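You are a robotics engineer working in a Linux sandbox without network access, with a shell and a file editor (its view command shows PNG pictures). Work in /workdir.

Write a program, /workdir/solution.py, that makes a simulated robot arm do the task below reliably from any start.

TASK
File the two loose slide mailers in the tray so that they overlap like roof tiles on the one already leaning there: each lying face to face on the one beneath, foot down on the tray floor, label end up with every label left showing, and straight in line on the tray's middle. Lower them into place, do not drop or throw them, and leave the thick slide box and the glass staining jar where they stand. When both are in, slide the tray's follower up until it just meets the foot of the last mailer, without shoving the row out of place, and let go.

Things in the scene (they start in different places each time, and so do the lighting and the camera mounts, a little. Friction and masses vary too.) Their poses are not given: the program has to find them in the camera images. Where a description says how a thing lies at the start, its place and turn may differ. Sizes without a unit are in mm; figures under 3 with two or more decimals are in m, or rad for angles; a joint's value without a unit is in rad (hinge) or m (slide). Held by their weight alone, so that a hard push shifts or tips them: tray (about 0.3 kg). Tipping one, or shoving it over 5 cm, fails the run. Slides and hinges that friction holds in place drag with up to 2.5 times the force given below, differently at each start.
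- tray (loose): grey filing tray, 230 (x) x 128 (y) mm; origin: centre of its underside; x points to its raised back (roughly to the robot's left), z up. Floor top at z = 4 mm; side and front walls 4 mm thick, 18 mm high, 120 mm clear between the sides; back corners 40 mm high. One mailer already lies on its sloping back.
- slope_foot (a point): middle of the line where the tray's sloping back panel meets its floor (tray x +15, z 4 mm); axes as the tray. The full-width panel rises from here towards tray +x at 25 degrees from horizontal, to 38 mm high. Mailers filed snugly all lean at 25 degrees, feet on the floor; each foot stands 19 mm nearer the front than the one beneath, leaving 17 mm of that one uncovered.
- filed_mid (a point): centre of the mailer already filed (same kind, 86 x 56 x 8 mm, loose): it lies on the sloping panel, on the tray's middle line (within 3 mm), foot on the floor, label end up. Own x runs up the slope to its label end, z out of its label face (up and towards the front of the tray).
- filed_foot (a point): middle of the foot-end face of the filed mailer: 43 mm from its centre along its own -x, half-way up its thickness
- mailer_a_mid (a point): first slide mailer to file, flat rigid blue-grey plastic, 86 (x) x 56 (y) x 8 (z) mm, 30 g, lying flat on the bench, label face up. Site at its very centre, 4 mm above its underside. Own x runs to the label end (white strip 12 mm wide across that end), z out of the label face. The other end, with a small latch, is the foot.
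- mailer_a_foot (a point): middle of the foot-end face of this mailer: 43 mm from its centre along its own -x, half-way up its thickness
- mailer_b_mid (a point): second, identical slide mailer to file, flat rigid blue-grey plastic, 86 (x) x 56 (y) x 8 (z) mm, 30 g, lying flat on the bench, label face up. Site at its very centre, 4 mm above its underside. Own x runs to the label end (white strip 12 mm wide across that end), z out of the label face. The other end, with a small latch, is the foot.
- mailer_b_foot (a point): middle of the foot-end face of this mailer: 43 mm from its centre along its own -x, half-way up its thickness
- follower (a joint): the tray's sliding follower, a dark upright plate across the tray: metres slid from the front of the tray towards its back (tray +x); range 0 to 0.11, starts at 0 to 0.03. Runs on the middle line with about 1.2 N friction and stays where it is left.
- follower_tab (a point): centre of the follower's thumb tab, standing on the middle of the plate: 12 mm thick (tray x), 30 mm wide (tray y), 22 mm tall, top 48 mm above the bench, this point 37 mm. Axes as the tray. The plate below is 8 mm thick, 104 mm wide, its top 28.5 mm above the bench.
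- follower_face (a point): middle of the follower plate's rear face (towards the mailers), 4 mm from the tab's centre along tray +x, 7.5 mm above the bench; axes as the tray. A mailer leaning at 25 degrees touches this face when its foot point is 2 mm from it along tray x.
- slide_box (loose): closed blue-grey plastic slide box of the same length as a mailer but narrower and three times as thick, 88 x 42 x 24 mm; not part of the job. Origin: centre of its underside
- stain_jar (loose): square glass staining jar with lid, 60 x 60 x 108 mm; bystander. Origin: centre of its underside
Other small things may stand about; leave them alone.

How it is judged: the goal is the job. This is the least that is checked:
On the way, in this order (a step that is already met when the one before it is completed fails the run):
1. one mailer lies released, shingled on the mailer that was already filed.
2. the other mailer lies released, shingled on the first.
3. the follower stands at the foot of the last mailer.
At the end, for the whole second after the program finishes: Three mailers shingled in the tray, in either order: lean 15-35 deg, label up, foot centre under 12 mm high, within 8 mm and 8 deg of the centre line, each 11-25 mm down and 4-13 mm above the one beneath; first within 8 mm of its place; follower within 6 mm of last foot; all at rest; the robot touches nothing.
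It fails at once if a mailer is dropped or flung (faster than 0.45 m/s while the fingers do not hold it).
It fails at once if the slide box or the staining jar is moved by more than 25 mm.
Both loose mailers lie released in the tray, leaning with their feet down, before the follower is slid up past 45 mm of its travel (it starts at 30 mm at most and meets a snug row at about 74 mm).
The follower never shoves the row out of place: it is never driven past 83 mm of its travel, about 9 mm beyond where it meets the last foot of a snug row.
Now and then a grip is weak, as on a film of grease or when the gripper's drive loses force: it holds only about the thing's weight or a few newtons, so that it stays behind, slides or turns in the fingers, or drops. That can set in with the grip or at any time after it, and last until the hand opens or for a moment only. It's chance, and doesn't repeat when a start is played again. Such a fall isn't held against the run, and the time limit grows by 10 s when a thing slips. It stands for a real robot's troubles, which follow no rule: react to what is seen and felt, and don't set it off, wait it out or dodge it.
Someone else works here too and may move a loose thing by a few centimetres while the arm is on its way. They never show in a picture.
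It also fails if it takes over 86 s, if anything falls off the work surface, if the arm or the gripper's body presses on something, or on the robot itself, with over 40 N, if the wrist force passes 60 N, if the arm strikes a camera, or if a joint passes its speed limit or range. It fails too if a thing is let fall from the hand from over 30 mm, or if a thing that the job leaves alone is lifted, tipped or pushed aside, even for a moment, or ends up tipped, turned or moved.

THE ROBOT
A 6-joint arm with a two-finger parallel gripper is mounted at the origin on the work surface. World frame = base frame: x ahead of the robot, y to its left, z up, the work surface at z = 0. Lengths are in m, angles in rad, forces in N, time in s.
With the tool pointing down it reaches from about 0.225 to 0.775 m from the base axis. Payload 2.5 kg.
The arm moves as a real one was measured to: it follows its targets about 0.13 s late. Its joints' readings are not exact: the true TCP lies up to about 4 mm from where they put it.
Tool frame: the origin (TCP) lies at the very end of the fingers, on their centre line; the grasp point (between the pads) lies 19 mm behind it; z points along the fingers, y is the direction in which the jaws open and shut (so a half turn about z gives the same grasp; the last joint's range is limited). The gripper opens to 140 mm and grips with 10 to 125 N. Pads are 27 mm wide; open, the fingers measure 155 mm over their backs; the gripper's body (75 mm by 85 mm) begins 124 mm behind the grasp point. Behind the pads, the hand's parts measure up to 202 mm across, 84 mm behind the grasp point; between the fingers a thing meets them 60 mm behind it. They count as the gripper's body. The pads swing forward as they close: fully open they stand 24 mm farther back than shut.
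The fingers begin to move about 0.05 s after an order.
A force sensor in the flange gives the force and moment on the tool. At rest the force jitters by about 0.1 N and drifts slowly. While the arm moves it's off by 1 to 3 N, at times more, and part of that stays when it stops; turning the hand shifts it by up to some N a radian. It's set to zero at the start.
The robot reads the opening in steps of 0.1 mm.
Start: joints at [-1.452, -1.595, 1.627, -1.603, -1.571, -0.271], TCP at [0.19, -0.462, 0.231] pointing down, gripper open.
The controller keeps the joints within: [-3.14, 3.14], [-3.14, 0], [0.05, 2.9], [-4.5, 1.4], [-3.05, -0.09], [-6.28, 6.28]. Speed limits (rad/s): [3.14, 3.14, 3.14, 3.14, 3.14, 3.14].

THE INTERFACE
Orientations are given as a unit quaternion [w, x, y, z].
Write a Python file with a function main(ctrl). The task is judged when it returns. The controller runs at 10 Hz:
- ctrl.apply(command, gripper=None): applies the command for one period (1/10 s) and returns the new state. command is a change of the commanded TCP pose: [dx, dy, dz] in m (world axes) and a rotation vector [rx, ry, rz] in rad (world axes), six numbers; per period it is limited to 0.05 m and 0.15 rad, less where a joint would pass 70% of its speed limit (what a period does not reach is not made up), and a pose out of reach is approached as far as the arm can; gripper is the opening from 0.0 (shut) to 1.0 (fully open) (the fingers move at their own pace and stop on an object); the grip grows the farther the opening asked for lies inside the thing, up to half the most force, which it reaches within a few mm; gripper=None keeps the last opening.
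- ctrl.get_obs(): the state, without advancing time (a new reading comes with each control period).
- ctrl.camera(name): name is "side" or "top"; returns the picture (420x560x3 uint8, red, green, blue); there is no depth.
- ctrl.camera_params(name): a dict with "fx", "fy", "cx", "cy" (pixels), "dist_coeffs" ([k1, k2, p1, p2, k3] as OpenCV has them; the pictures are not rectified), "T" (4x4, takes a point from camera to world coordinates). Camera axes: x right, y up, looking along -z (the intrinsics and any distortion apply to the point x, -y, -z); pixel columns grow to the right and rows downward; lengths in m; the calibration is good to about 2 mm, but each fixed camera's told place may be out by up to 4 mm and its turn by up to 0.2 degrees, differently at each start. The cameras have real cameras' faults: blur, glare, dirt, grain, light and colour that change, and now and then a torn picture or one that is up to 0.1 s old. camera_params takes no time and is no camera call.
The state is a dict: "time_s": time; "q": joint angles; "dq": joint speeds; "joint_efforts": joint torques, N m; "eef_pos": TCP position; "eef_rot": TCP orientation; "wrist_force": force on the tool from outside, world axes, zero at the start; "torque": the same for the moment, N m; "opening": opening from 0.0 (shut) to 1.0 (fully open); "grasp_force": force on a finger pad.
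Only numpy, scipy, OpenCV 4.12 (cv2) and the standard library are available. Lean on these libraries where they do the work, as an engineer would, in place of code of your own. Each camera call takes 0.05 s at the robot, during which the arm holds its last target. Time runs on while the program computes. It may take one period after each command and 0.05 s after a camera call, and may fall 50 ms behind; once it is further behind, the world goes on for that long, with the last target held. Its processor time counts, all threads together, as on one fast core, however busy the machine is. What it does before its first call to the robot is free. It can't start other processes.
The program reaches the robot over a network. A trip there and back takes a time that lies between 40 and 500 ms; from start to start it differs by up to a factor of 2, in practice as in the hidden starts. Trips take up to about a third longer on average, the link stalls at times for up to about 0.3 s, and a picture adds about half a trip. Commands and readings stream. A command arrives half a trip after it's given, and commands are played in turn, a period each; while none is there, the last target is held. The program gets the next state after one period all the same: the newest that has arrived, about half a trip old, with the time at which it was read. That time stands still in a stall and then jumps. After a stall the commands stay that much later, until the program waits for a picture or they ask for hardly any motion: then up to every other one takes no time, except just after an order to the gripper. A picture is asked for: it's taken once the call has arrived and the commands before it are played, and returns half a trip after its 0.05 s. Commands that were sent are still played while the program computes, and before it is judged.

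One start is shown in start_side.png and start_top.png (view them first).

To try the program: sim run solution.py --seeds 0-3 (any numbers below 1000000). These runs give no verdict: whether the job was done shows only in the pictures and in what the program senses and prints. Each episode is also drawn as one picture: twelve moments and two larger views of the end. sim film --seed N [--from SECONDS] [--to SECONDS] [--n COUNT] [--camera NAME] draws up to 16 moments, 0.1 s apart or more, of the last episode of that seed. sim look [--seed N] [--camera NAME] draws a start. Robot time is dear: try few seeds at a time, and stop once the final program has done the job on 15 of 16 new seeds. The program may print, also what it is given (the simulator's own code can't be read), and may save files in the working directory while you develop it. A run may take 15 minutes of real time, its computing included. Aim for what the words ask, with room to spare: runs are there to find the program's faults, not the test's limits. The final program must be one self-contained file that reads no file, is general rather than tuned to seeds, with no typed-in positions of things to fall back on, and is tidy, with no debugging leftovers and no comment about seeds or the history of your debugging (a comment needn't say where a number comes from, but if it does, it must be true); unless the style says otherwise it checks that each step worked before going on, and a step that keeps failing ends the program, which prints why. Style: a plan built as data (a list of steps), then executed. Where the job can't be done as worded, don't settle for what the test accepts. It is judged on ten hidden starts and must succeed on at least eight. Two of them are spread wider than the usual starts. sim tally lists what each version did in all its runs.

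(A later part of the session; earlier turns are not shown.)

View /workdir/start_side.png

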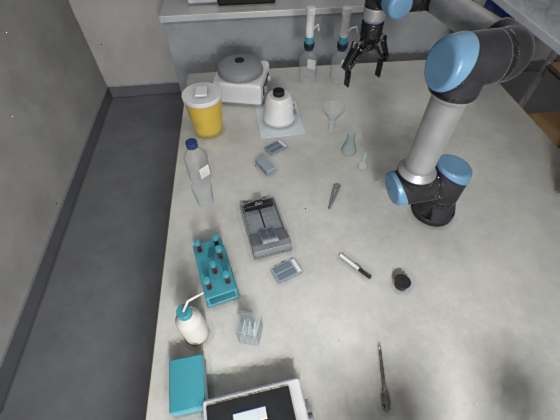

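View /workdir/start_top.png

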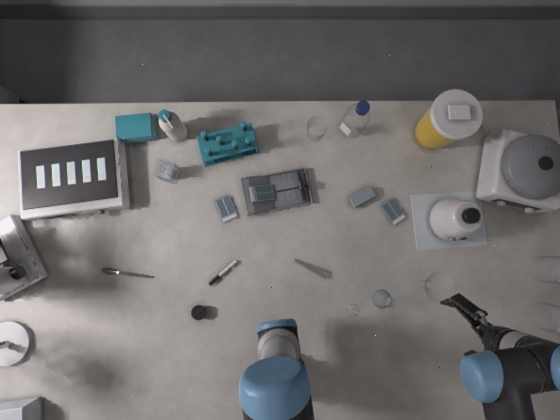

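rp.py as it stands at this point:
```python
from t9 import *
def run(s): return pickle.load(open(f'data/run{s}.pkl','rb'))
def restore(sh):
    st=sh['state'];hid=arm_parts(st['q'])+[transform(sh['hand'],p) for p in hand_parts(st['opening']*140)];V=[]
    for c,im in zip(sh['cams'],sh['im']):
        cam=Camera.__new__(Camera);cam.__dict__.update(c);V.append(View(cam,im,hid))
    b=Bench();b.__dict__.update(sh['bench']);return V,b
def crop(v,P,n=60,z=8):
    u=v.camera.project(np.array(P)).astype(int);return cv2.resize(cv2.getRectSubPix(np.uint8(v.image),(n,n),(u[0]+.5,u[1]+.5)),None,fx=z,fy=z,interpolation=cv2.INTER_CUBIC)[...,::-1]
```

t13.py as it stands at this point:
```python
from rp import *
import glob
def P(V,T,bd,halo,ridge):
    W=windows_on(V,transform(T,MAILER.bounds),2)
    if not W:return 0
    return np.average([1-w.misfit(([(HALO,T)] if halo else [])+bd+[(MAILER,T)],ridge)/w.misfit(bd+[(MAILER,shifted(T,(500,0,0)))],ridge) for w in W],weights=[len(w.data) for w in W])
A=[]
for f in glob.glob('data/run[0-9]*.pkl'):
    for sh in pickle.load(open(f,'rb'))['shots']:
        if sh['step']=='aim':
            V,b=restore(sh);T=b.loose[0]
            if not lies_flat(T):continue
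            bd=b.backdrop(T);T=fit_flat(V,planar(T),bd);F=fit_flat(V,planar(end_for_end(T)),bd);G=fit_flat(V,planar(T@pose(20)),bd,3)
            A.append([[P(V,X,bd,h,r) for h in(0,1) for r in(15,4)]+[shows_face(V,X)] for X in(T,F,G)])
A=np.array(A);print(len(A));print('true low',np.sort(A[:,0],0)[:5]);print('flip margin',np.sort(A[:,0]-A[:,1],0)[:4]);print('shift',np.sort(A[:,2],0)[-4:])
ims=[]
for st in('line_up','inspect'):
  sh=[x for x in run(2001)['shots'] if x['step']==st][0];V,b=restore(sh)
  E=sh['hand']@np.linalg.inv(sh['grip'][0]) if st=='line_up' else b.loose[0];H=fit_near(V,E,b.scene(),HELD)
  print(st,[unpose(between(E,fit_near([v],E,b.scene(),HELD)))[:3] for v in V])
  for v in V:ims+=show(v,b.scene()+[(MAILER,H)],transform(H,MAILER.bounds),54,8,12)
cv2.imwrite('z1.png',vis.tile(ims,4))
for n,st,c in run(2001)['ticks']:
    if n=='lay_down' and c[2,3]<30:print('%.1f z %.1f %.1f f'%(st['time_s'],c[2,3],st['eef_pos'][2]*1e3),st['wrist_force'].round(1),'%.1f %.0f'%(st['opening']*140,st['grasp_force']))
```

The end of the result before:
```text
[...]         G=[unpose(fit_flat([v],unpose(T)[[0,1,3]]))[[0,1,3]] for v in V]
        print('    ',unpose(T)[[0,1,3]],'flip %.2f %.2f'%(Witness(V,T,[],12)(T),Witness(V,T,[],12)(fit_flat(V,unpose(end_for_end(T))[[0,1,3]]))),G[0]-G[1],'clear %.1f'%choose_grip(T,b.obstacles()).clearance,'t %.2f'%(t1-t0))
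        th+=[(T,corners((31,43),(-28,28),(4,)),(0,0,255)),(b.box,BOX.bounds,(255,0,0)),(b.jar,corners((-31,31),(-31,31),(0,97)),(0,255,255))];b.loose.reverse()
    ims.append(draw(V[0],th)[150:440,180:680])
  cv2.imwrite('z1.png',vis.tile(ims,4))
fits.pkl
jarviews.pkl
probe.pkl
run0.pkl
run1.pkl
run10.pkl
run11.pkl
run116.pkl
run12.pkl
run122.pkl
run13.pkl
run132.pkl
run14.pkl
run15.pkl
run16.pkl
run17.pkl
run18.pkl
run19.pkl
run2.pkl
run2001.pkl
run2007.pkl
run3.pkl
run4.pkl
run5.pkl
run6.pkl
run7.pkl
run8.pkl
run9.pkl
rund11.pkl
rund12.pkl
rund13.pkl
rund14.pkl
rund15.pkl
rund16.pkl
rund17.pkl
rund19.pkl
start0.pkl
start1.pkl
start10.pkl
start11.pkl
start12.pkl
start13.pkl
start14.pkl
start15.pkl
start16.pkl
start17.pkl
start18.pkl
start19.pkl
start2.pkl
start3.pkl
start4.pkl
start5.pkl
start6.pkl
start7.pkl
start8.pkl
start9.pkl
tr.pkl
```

```bash
cd /workdir && sed -n 318,368p solution.py; cat t9.py | head -30
cat > t14.py <<'E'
from rp import *
import glob
for f in sorted(glob.glob('data/run[0-9]*.pkl')):
    for sh in pickle.load(open(f,'rb'))['shots']:
        if sh['step']=='line_up':
            V,b=restore(sh);E=sh['hand']@np.linalg.inv(sh['grip'][0]);bd=b.scene()
            ahead=pose(yaw=unpose(E)[3])[:3,0];W=Witness(V,E,bd,8)
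            H=fit_near(V,E,bd,HELD);r=[]
            for d in range(-9,10,3):
                T=fit_free(V,shifted(E,ahead*d),bd,HELD);r.append('%5.1f/%.2f'%((T-E)[:3,3]@ahead,W(T)))
            print(f[8:-4],'%5.1f/%.2f |'%((H-E)[:3,3]@ahead,W(H)),*r)
E
python3 t14.py
```

```text
            normal = Aw @ A + ridge * np.eye(len(usual))
            greys = np.linalg.solve(normal, Aw @ data + ridge * usual)
            residual = data - A @ greys
            noise = max(1.5 * np.median(np.abs(residual)), 1.0)
            weight = 1 / (1 + (residual / (2.5 * noise)) ** 2)
        colours = (greys - greys[0]).tolist()
        J = self.detail(np.dstack([self.render(a, colours) - self.render(b, colours) for a, b in nudged])) / 2
        J = J - A @ np.linalg.solve(normal, Aw @ J)
        scale = np.sqrt(weight) / (2 * noise)
        return J * scale[:, None], residual * scale, 1 - residual.var() / max(data.var(), 1e-6)


def windows_on(views, points, margin, share=0.25):
    """A window in each view in which enough of the place is visible."""
    return [w for w in (Window(view, points, margin) for view in views) if w.share > share]


Fit = namedtuple("Fit", "x score")
TURN = 0.025                                    # an angle that shows about as much as 1 mm


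def fit(views, build, start, units, points, spread=30.0, rounds=8, margin=2):
    """Gauss-Newton fit of the scene build(x) to the pictures around the given world points.

    units are the parameters' natural steps, spread their prior deviation in those steps.
    """
    windows = windows_on(views, points, margin)
    x, units = np.array(start, float), np.array(units, float)
    if not windows:
        return Fit(x, 0.0)
    prior = np.ones(len(x)) / np.square(spread)
    for i in range(rounds):
        ridge = max(40.0 / 3 ** i, 1.5)
        scene, nudged = build(x), [(build(x + d), build(x - d)) for d in np.diag(units)]
        J, residual, scores = zip(*(w.linearise(scene, nudged, ridge) for w in windows))
        J, residual = np.vstack(J), np.concatenate(residual)
        step = np.linalg.solve(J.T @ J + np.diag(prior), J.T @ residual - prior * (x - start) / units)
        x += units * np.clip(step, -3, 3)
        if i >= 3 and np.abs(step).max() < 0.12:
            break
    score = np.average(scores, weights=[len(w.data) for w in windows])
    return Fit(x, score)


# ---------------------------------------------------------------- searching

CELL = 3.0
WORKSPACE = (250, 790), (-520, 520)             # the stretch of bench ahead that the arm can work on


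def grid(xs, ys, z, cell=CELL):
from t6 import *
def show(v,scene,pts,size=44,z=9,m=5):
    w=Window(v,pts,m);raw=v.image[w.origin[1]:w.origin[1]+w.h,w.origin[0]:w.origin[0]+w.w];C=w.coverage(scene);A=C[w.inside];g=np.linalg.solve(A.T@A+.05*np.eye(A.shape[1]),A.T@raw[w.inside]+.05*100)
    o=[]
    for im in(raw,(C@g)*(.5+.5*w.mask[...,None])):
        c=np.zeros((size,size,3));c[:w.h,:w.w]=im[:size,:size];o.append(cv2.resize(np.clip(c*130/raw.mean(),0,255).astype('u1')[...,::-1],None,fx=z,fy=z,interpolation=cv2.INTER_NEAREST))
    return o
if __name__=='__main__':
  ims=[]
  for s in (4,16,2):
    V=views(s);b=Bench();b.find_tray(V);P=transform(b.tray@b.row[0],MAILER.bounds)
    for v in V:
        ims+=show(v,b.scene(),P);w=Window(v,P,3);print(s,np.array([w.misfit(b.scene(row=[pose(d)@b.row[0]])) for d in range(-10,11,2)]).round(0))
  cv2.imwrite('z1.png',vis.tile(ims,4))
0   4.9/0.62 | -11.7/0.07   4.7/0.61   5.0/0.63   5.0/0.62   5.0/0.62   4.9/0.62   4.9/0.62
0   5.2/0.65 | -11.6/0.09 -11.3/0.09   5.1/0.64   5.1/0.64   5.2/0.65   5.2/0.65   5.2/0.64
1  -2.3/0.72 |  -2.3/0.73  -2.3/0.73  -2.3/0.72  -2.2/0.73  -2.2/0.72  -2.2/0.72   8.2/0.03
1   3.1/0.72 |   0.9/0.68   3.2/0.72   3.2/0.72   3.1/0.72   3.1/0.72   3.1/0.72   3.1/0.72
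10  -2.8/0.73 |  -2.8/0.73  -2.9/0.73  -2.8/0.72  -2.8/0.73  -2.8/0.73  -2.6/0.73  10.4/0.10
10   3.4/0.72 | -13.5/0.05   3.5/0.72   3.4/0.72   3.4/0.72   3.4/0.72   3.4/0.72   3.4/0.72
11   0.7/0.65 | -15.1/0.07   1.3/0.68   1.0/0.67   0.9/0.66   0.7/0.66   0.6/0.65   0.6/0.65
11   0.1/0.66 | -14.6/0.06   0.3/0.67   0.2/0.67   0.2/0.67   0.1/0.66   0.1/0.66   1.0/0.71
116  -1.4/0.71 |  -1.5/0.71  -1.5/0.71  -1.4/0.71  -1.4/0.71  -1.4/0.71  -1.3/0.71  11.2/0.01
116   4.2/0.75 | -12.1/0.04   4.5/0.75   4.3/0.75   4.2/0.75   4.2/0.75   4.3/0.75   4.4/0.75
12   0.7/0.66 |   1.3/0.67   0.8/0.67   0.7/0.66   0.7/0.66   0.7/0.66   0.9/0.67   1.0/0.67
12   2.1/0.71 |   2.1/0.71   2.0/0.71   1.9/0.71   2.0/0.71   2.1/0.71   2.2/0.71   2.2/0.71
122   0.7/0.79 |   1.0/0.78   0.7/0.78   0.7/0.78   0.8/0.78   0.7/0.78   0.7/0.78   0.7/0.78
122   2.2/0.80 | -14.2/-0.02   2.2/0.80   2.2/0.80   2.3/0.80   2.2/0.80   2.3/0.80   2.3/0.80
13   2.5/0.68 |   0.2/0.54   2.6/0.68   2.5/0.68   2.5/0.68   2.5/0.68   2.5/0.68   2.6/0.68
13   5.3/0.64 |  -8.4/0.04   5.1/0.64   4.2/0.63   4.2/0.63   4.7/0.64   5.3/0.64   5.4/0.64
132  -0.6/0.78 |  -0.7/0.78  -0.8/0.78  -0.6/0.78  -0.6/0.78  -0.3/0.78  -0.2/0.78  -0.4/0.78
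132   2.4/0.72 |   3.1/0.73   2.9/0.73   2.5/0.72   2.7/0.73   2.6/0.72   2.4/0.72   2.3/0.72
14   2.2/0.72 | -14.3/-0.10   2.6/0.72   2.3/0.72   2.3/0.72   2.2/0.72   2.3/0.72   2.3/0.72
14   3.0/0.70 | -14.0/0.05   3.2/0.70   3.0/0.70   2.9/0.70   3.1/0.70   3.1/0.70   3.2/0.70
15  -2.1/0.34 |  -2.1/0.35  -2.3/0.34  -2.4/0.33  -2.1/0.34  -2.1/0.35  -1.5/0.36  -0.7/0.38
15   2.6/0.72 |   1.9/0.71   2.7/0.72   2.6/0.72   2.6/0.72   2.6/0.72   2.6/0.72   2.7/0.72
16   1.0/0.77 |   1.1/0.77   1.0/0.77   1.0/0.77   1.0/0.77   1.0/0.77   1.1/0.77   1.1/0.77
16   3.2/0.73 |  -3.0/0.27   3.3/0.73   3.1/0.73   3.1/0.73   3.2/0.73   3.2/0.73   3.4/0.73
17   0.3/0.78 |   0.4/0.78   0.1/0.78   0.3/0.78   0.3/0.78   0.4/0.79   0.4/0.78   0.5/0.79
17   1.1/0.79 |   1.6/0.79   1.3/0.79   1.2/0.79   1.1/0.78   1.1/0.79   1.2/0.79   1.2/0.79
18   2.4/0.74 | -13.2/0.01   2.3/0.73   2.2/0.73   2.4/0.73   2.5/0.74   2.6/0.74   2.7/0.74
18   5.2/0.70 | -10.8/0.07 -10.2/0.07   4.7/0.69   5.2/0.70   5.2/0.70   5.2/0.70   5.1/0.70
19   2.2/0.71 | -14.5/0.06   2.2/0.71   2.2/0.71   2.1/0.71   2.2/0.71   2.2/0.71   2.2/0.71
2   1.4/0.69 |   0.8/0.68   0.6/0.68   0.9/0.68   1.2/0.69   1.4/0.69   1.3/0.68   0.6/0.68
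2  -1.0/0.64 |  -1.0/0.64  -1.1/0.64  -1.1/0.64  -1.0/0.64  -1.2/0.63  -1.1/0.63  -0.1/0.68
2001   3.9/0.61 | -11.6/0.03  -1.3/0.49  -1.3/0.50  -1.3/0.50   3.9/0.60   3.9/0.60   4.1/0.60
2007  -1.9/0.62 |  -1.1/0.66  -1.4/0.65  -1.8/0.62  -1.9/0.62  -1.2/0.66  -0.1/0.68   0.5/0.68
3   3.0/0.64 | -12.7/0.04   4.1/0.67   3.3/0.65   3.2/0.65   3.2/0.64   3.0/0.64   3.1/0.64
3   1.5/0.66 |  -4.0/0.13   1.5/0.66   1.6/0.66   1.6/0.66   1.5/0.66   1.4/0.66   1.5/0.66
4  -4.2/0.64 |  -4.2/0.63  -4.2/0.64  -4.1/0.64  -4.1/0.63  -4.1/0.63  -4.2/0.63   2.8/0.24
4   4.7/0.67 | -11.0/0.03 -11.5/0.02   4.5/0.67   4.6/0.67   4.7/0.67   4.7/0.67   4.8/0.67
5  -2.7/0.71 |  -2.9/0.71  -2.8/0.71  -2.7/0.71  -2.8/0.70  -2.7/0.71  -2.7/0.71  10.3/0.13
5   2.6/0.69 |  -8.4/0.03   2.6/0.69   2.5/0.68   2.5/0.69   2.6/0.69   2.6/0.69   2.6/0.69
6  -0.1/0.75 |  -1.3/0.72  -0.7/0.74  -0.3/0.75  -0.1/0.75   0.0/0.75   0.1/0.74   0.1/0.74
6   1.3/0.75 |  -5.0/0.19   1.0/0.74   1.2/0.74   1.3/0.75   1.4/0.75   1.5/0.75   1.5/0.75
7  -2.0/0.70 |  -2.3/0.69  -2.3/0.70  -1.9/0.70  -1.8/0.70  -1.8/0.70  -1.6/0.72  -1.6/0.72
7   3.5/0.69 | -13.2/0.07   3.4/0.69   3.2/0.69   3.3/0.69   3.3/0.69   3.5/0.69   3.5/0.69
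8  -0.7/0.54 |  -0.4/0.56  -0.5/0.56  -0.5/0.56  -0.6/0.55  -0.2/0.58   2.8/0.60   2.8/0.61
8   4.3/0.60 |  -9.4/0.05  -5.8/0.04   3.4/0.57   3.2/0.56   3.2/0.57   4.3/0.60   5.7/0.63
9  -5.4/0.75 |  -5.4/0.75  -5.4/0.75  -5.4/0.75  -5.3/0.75  -5.1/0.75   7.6/0.09   7.7/0.09
9   0.0/0.70 |   0.1/0.70  -0.1/0.70  -0.0/0.70   0.0/0.70   0.0/0.70   0.1/0.70  -0.0/0.70
```

```bash
cd /workdir && cat > t15.py <<'E'
from rp import *
ims=[]
for s in (2001,8,2007,15):
    sh=[x for x in run(s)['shots'] if x['step']=='line_up'][0]
    V,b=restore(sh);E=sh['hand']@np.linalg.inv(sh['grip'][0]);bd=b.scene()
    ahead=pose(yaw=unpose(E)[3])[:3,0];H=fit_near(V,E,bd,HELD);d0=(H-E)[:3,3]@ahead;W=Witness(V,H,bd,4)
    print(s,d0)
    for w in W.windows:
      for r in (15,4,1,.2):
        m=np.array([w.misfit(bd+[(MAILER,shifted(H,ahead*(d-d0)))],r) for d in range(-5,8)]);print(w.camera.name,r,(m/m.min()).round(2))
    if s in(2001,8):
      for v in V:
        ims+=show(v,bd+[(MAILER,H)],transform(H,MAILER.bounds),60,8,14)
    sh=[x for x in run(s)['shots'] if x['step']=='inspect'][0];V,b=restore(sh);E=b.loose[0];bd=b.scene()
    H=fit_near(V,E,bd,FREE);d0=(H-E)[:3,3]@ahead;W=Witness(V,H,bd,4);print('inspect',d0,unpose(between(E,H)))
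    for w in W.windows:
      for r in (15,1):
        m=np.array([w.misfit(bd+[(MAILER,shifted(H,ahead*(d-d0)))],r) for d in range(-7,6)]);print(w.camera.name,r,(m/m.min()).round(2))
    if s==2001:
      for v in V:
        ims+=show(v,bd+[(MAILER,H)],transform(H,MAILER.bounds),60,8,14)
cv2.imwrite('z1.png',vis.tile(ims,4))
E
python3 t15.py
```

View /workdir/z1.png

```text
2001 3.877440209796269
top 15 [2.16 1.94 1.67 1.45 1.24 1.14 1.04 1.04 1.   1.05 1.17 1.4  1.73]
top 4 [2.13 1.79 1.43 1.2  1.06 1.1  1.08 1.1  1.01 1.   1.12 1.38 1.79]
top 1 [2.45 1.84 1.27 1.   1.   1.26 1.34 1.39 1.19 1.1  1.24 1.61 2.24]
top 0.2 [3.69 2.37 1.34 1.   1.3  1.98 2.19 2.3  1.88 1.63 1.84 2.54 3.73]
side 15 [2.21 1.96 1.71 1.45 1.27 1.19 1.14 1.09 1.08 1.03 1.   1.05 1.18]
side 4 [2.12 1.74 1.42 1.13 1.   1.01 1.08 1.15 1.2  1.15 1.08 1.07 1.15]
side 1 [2.72 2.02 1.5  1.07 1.   1.17 1.49 1.78 1.98 1.9  1.72 1.6  1.63]
side 0.2 [3.55 2.36 1.58 1.   1.05 1.48 2.19 2.82 3.24 3.11 2.77 2.49 2.46]
inspect -3.985808657753474 [-3.25 -0.12  2.46  0.02 -0.07 -0.01]
top 15 [1.46 1.25 1.06 1.   1.01 1.06 1.22 1.44 1.71 1.95 2.16 2.29 2.36]
top 1 [1.2  1.11 1.02 1.02 1.   1.04 1.21 1.49 1.79 2.07 2.27 2.36 2.36]
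side 15 [1.26 1.11 1.02 1.   1.   1.08 1.18 1.35 1.58 1.86 2.18 2.47 2.63]
side 1 [1.07 1.   1.01 1.08 1.14 1.21 1.24 1.34 1.55 1.86 2.29 2.66 2.88]
8 -0.7347121909863393
top 15 [2.64 2.38 2.04 1.64 1.29 1.08 1.01 1.   1.01 1.15 1.47 1.86 2.25]
top 4 [2.63 2.28 1.88 1.45 1.18 1.07 1.07 1.04 1.   1.12 1.45 1.9  2.37]
top 1 [2.63 2.17 1.66 1.22 1.08 1.12 1.2  1.13 1.   1.1  1.47 2.   2.6 ]
top 0.2 [2.68 2.05 1.43 1.   1.03 1.21 1.36 1.26 1.02 1.09 1.5  2.17 2.88]
side 15 [2.06 1.88 1.64 1.42 1.21 1.08 1.04 1.   1.03 1.03 1.   1.03 1.11]
side 4 [2.28 1.95 1.57 1.28 1.06 1.   1.08 1.15 1.28 1.33 1.26 1.2  1.22]
side 1 [2.84 2.23 1.62 1.21 1.   1.06 1.34 1.59 1.89 1.99 1.86 1.67 1.6 ]
side 0.2 [3.45 2.56 1.71 1.18 1.   1.19 1.68 2.13 2.64 2.82 2.61 2.28 2.12]
inspect 0.6510400631491992 [ 0.96  0.17  0.52 -0.01 -0.09  0.02]
top 15 [1.9  1.89 1.83 1.73 1.54 1.37 1.19 1.04 1.   1.04 1.06 1.17 1.33]
top 1 [1.42 1.46 1.49 1.53 1.43 1.31 1.19 1.07 1.02 1.   1.04 1.18 1.37]
side 15 [1.92 1.75 1.55 1.39 1.29 1.17 1.11 1.   1.01 1.1  1.32 1.59 1.95]
side 1 [1.59 1.43 1.27 1.17 1.19 1.18 1.16 1.02 1.   1.07 1.3  1.65 2.1 ]
2007 -1.8971187811458556
top 15 [2.06 1.71 1.39 1.11 1.   1.01 1.05 1.07 1.16 1.41 1.77 2.13 2.46]
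top 4 [2.   1.54 1.19 1.   1.   1.1  1.18 1.12 1.19 1.46 1.88 2.37 2.82]
top 1 [2.13 1.45 1.06 1.   1.17 1.39 1.5  1.32 1.33 1.67 2.28 3.02 3.7 ]
top 0.2 [2.34 1.39 1.   1.13 1.49 1.81 1.97 1.63 1.57 2.01 2.94 4.01 5.  ]
side 15 [2.72 2.32 1.9  1.52 1.25 1.08 1.   1.02 1.11 1.29 1.52 1.81 2.13]
side 4 [2.48 2.01 1.58 1.25 1.06 1.   1.03 1.12 1.26 1.44 1.65 1.91 2.18]
side 1 [2.29 1.77 1.35 1.09 1.   1.06 1.21 1.37 1.55 1.75 1.94 2.18 2.43]
side 0.2 [2.12 1.61 1.22 1.01 1.   1.14 1.37 1.6  1.81 2.03 2.22 2.45 2.69]
inspect 0.5360767557601134 [ 0.87  0.    0.6   0.   -0.04 -0.01]
top 15 [2.27 2.16 2.   1.78 1.56 1.37 1.18 1.04 1.   1.05 1.17 1.41 1.71]
top 1 [1.74 1.66 1.59 1.5  1.35 1.26 1.19 1.1  1.03 1.   1.14 1.45 1.84]
side 15 [2.52 2.28 2.   1.73 1.5  1.32 1.17 1.07 1.   1.06 1.28 1.66 2.13]
side 1 [1.65 1.47 1.3  1.15 1.07 1.06 1.08 1.05 1.   1.04 1.22 1.57 2.01]
15 -2.123001422024562
top 15 [1.26 1.11 1.03 1.02 1.01 1.   1.02 1.07 1.14 1.26 1.37 1.51 1.61]
top 4 [1.27 1.05 1.   1.08 1.14 1.13 1.15 1.2  1.31 1.48 1.66 1.86 2.01]
top 1 [1.3  1.   1.06 1.34 1.47 1.44 1.4  1.46 1.62 1.9  2.22 2.55 2.8 ]
top 0.2 [1.33 1.   1.25 1.83 2.07 1.93 1.81 1.83 2.09 2.51 3.07 3.62 4.02]
side 15 [1.58 1.45 1.31 1.18 1.08 1.02 1.   1.   1.01 1.   1.01 1.04 1.11]
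side 4 [1.71 1.47 1.26 1.08 1.   1.02 1.09 1.16 1.23 1.22 1.2  1.19 1.2 ]
side 1 [1.98 1.56 1.24 1.02 1.   1.14 1.34 1.53 1.7  1.71 1.66 1.57 1.5 ]
side 0.2 [2.41 1.74 1.28 1.   1.05 1.34 1.68 2.01 2.32 2.36 2.29 2.12 1.97]
inspect -0.0723300110706986 [-0.96  1.1  -1.88 -0.04 -0.04  0.02]
top 15 [1.29 1.25 1.21 1.15 1.09 1.05 1.02 1.   1.02 1.08 1.14 1.2  1.28]
top 1 [1.34 1.3  1.24 1.18 1.11 1.07 1.03 1.   1.01 1.08 1.18 1.29 1.41]
side 15 [1.13 1.1  1.07 1.06 1.05 1.02 1.   1.02 1.13 1.28 1.44 1.58 1.66]
side 1 [1.12 1.09 1.1  1.15 1.19 1.13 1.04 1.   1.05 1.17 1.35 1.58 1.79]
```

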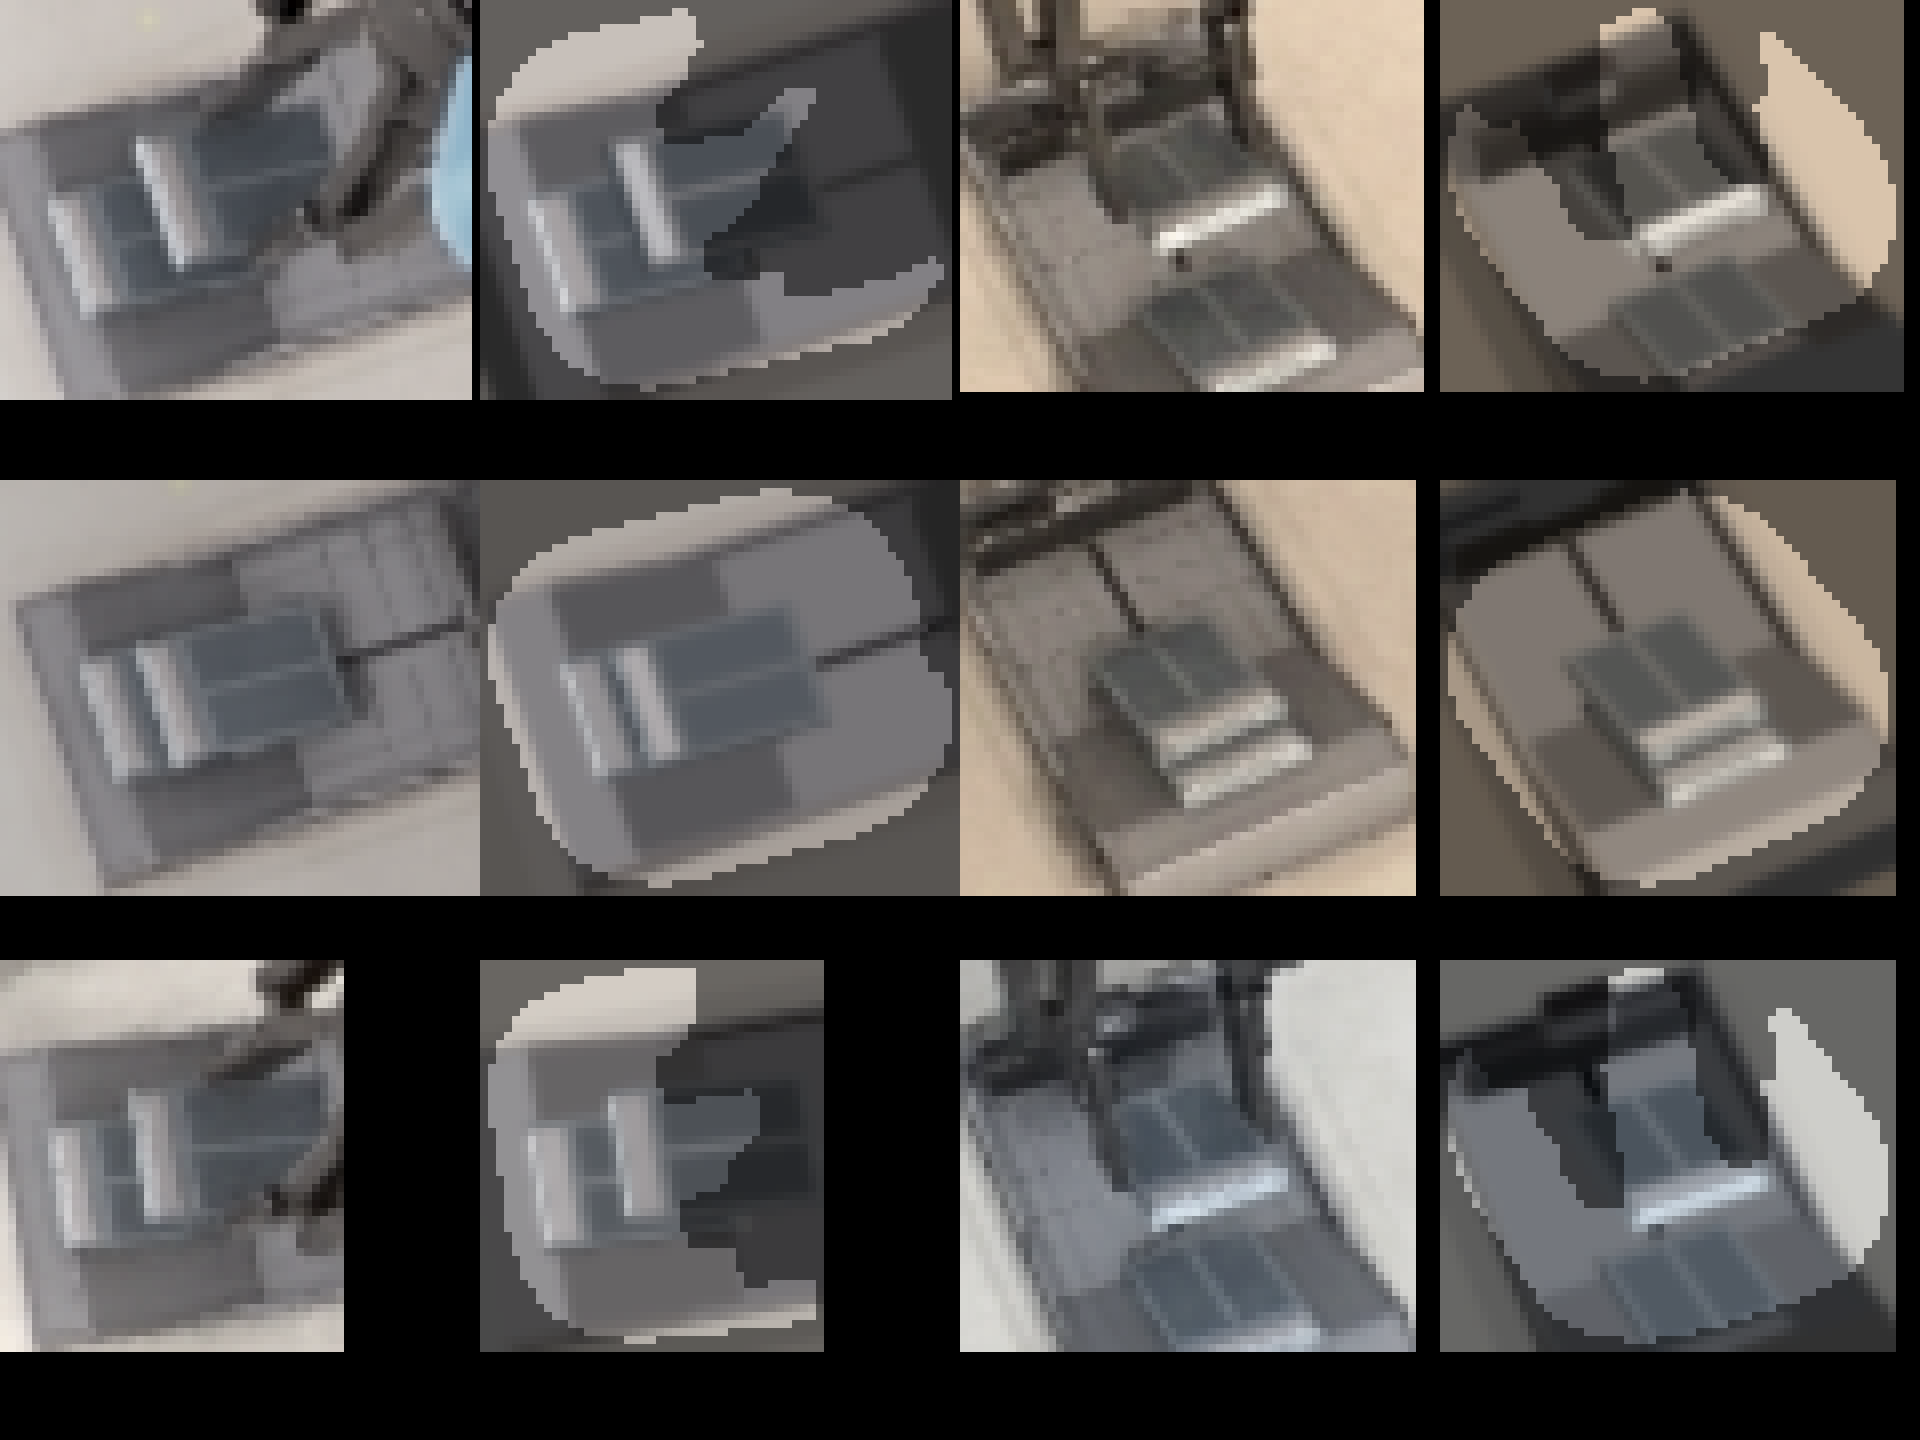

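```bash
cd /workdir && cat > t16.py <<'E'
from rp import *
import glob
ds=np.arange(-7,7.1,1)
def prof(V,H,bd,r):
    ahead=pose(yaw=unpose(H)[3])[:3,0];W=Witness(V,H,bd,4)
    M=np.array([[w.misfit(bd+[(MAILER,shifted(H,ahead*d))],r) for d in ds] for w in W.windows]);M=np.log(M)
    def am(m):
        k=np.clip(m.argmin(),1,len(m)-2);return ds[k]+np.clip((m[k-1]-m[k+1])/2/(m[k-1]+m[k+1]-2*m[k]),-1,1)
    return np.array([am(m) for m in M]+[am(M.sum(0))]).round(1)
for f in sorted(glob.glob('data/run[0-9]*.pkl')):
    sh=pickle.load(open(f,'rb'))['shots']
    V,_=restore(sh[0]);V1,b=restore(sh[1])
    for v,u in zip(V,V1):v.camera=u.camera
    o=[f[8:-4],'row0',prof(V,b.tray@b.row[0],b.scene()[:4],1)]
    for a,c in zip(sh,sh[1:]):
        if a['step']=='line_up' and c['step']=='inspect':
            V,b=restore(a);E=a['hand']@np.linalg.inv(a['grip'][0]);bd=b.scene();H=fit_near(V,E,bd,HELD);o+=['held',prof(V,H,bd,1)]
            V,b=restore(c);N=b.tray@leaning(foot_edge(b.row[-1])[0]-PITCH);o+=['laid',prof(V,N,b.scene(row=b.row+[between(b.tray,N)])[:-2],1)]
    print(*o)
E
python3 t16.py
```

```text
0 row0 [1.6 0.9 1.2] held [ 2.  -0.6 -0.2] laid [-1.7 -1.6 -1.6] held [ 0.9 -1.  -0.1] laid [0.1 0.9 0.1]
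1 row0 [-0.2  0.  -0.1] held [-0.2  0.1 -0.1] laid [-0.6 -0.4 -0.5] held [-0.4  0.3 -0. ] laid [-0.8 -0.5 -0.6]
10 row0 [0.9 0.8 0.8] held [ 0.4 -0.   0. ] laid [-0.6 -0.6 -0.6] held [ 0.4 -0.   0. ] laid [-1.2 -1.9 -1.5]
11 row0 [1.1 0.4 0.7] held [0.1 0.1 0.1] laid [-0.2 -1.6 -1.1] held [3.8 0.1 0. ] laid [-0.4 -1.4 -1. ]
116 row0 [0.2 0.3 0.2] held [-0.2  0.2 -0. ] laid [-0.4  0.5  0.1] held [-0.7  0.1 -0. ] laid [-0.2 -0.1 -0.1]
12 row0 [0.6 0.6 0.6] held [ 1.1 -0.3  0. ] laid [ 0.4 -0.2  0.2] held [ 0.6 -0.1  0.1] laid [-0.5 -1.3 -0.9]
122 row0 [1.5 0.1 0.9] held [ 0.9 -0.2 -0.1] laid [-0.6 -1.4 -1.2] held [ 1.2 -0.3 -0.2] laid [ 0.1 -1.5 -0.6]
13 row0 [1.2 0.5 0.7] held [ 0.5 -0.3 -0.1] laid [-0.4 -0.7 -0.6] held [0.  0.6 0.3] laid [-0.8 -0.8 -0.8]
132 row0 [1.2 0.7 0.8] held [ 1.1 -0.2  0. ] laid [ 0.5 -1.  -0.5] held [-1. -0. -0.] laid [ 1.1 -0.5 -0.2]
14 row0 [0.9 1.  0.9] held [-0.7  0.7  0. ] laid [-0.   0.2  0.1] held [-1.9  0.1 -0.1] laid [-0.8 -0.6 -0.7]
15 row0 [0.9 0.6 0.7] held [-1.5  0.7 -0.6] laid [-1.   3.5 -1.5] held [-0.   0.1  0.1] laid [-1.2 -0.8 -1. ]
16 row0 [1.2 1.  1.1] held [ 0.3 -0.1 -0. ] laid [-0.6  0.1 -0.2] held [-0.   0.1  0.1] laid [-0.8 -1.1 -0.9]
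17 row0 [1.  1.2 1.1] held [-1.   0.2 -0. ] laid [-0.6  0.3 -0.1] held [-0.9  0.4  0.1] laid [-0.2 -0.7 -0.5]
18 row0 [2.8 0.9 1.2] held [ 1.  -0.1  0.3] laid [-0.4 -1.7 -1.7] held [2.5 0.  0.5] laid [-1.3 -1.7 -1.5]
19 row0 [0.7 0.8 0.8] held [0. 0. 0.] laid [-0.8 -0.6 -0.7]
2 row0 [2.  0.9 1.4] held [ 0.9 -1.3  0. ] laid [-1.8 -2.6 -2.5] held [-1.   0.2 -0.2] laid [-1.3 -0.9 -1.1]
2001 row0 [ 2.  -0.6  0.7] held [-5.5 -5.1 -5.3] laid [-4.  -3.8 -3.9]
2007 row0 [0.3 0.1 0.2] held [-0.3  1.   0.3] laid [-0.7 -1.1 -0.9]
3 row0 [ 2.8 -0.8 -0.2] held [-0.4  0.4 -0.2] laid [-1.2 -2.5 -2. ] held [0.  0.2 0.1] laid [ 0. -2. -1.]
4 row0 [0.2 0.  0.1] held [-0.3  0.1 -0.1] laid [-2.4 -1.9 -2.1] held [0.3 0.1 0.2] laid [-2.1 -1.3 -1.7]
5 row0 [0.7 0.4 0.6] held [0.1 0.1 0.1] laid [-0.9 -0.7 -0.8] held [ 0.4 -0.1  0.1] laid [-0.6 -0.5 -0.5]
6 row0 [1.  0.8 0.9] held [ 0.8 -0.6 -0.6] laid [-0.5 -0.8 -0.6] held [-0.7  0.1 -0.1] laid [-0.3 -1.6 -0.9]
7 row0 [1.3 0.6 0.9] held [ 1.1 -0.3  0.2] laid [-1.  -1.1 -1.1] held [ 1.2 -0.2  0.1] laid [-1.3 -1.2 -1.2]
8 row0 [3.5 1.4 2. ] held [ 3.9 -0.   0. ] laid [ 0.5 -0.7 -0.4] held [ 2.2 -0.9 -1.2] laid [-0.4 -2.3 -1.9]
9 row0 [0.8 0.5 0.6] held [-1.9 -0.  -0. ] laid [-1.7 -1.1 -1.3] held [-0.9  0.2  0.1] laid [-1.9 -1.9 -1.9]
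```

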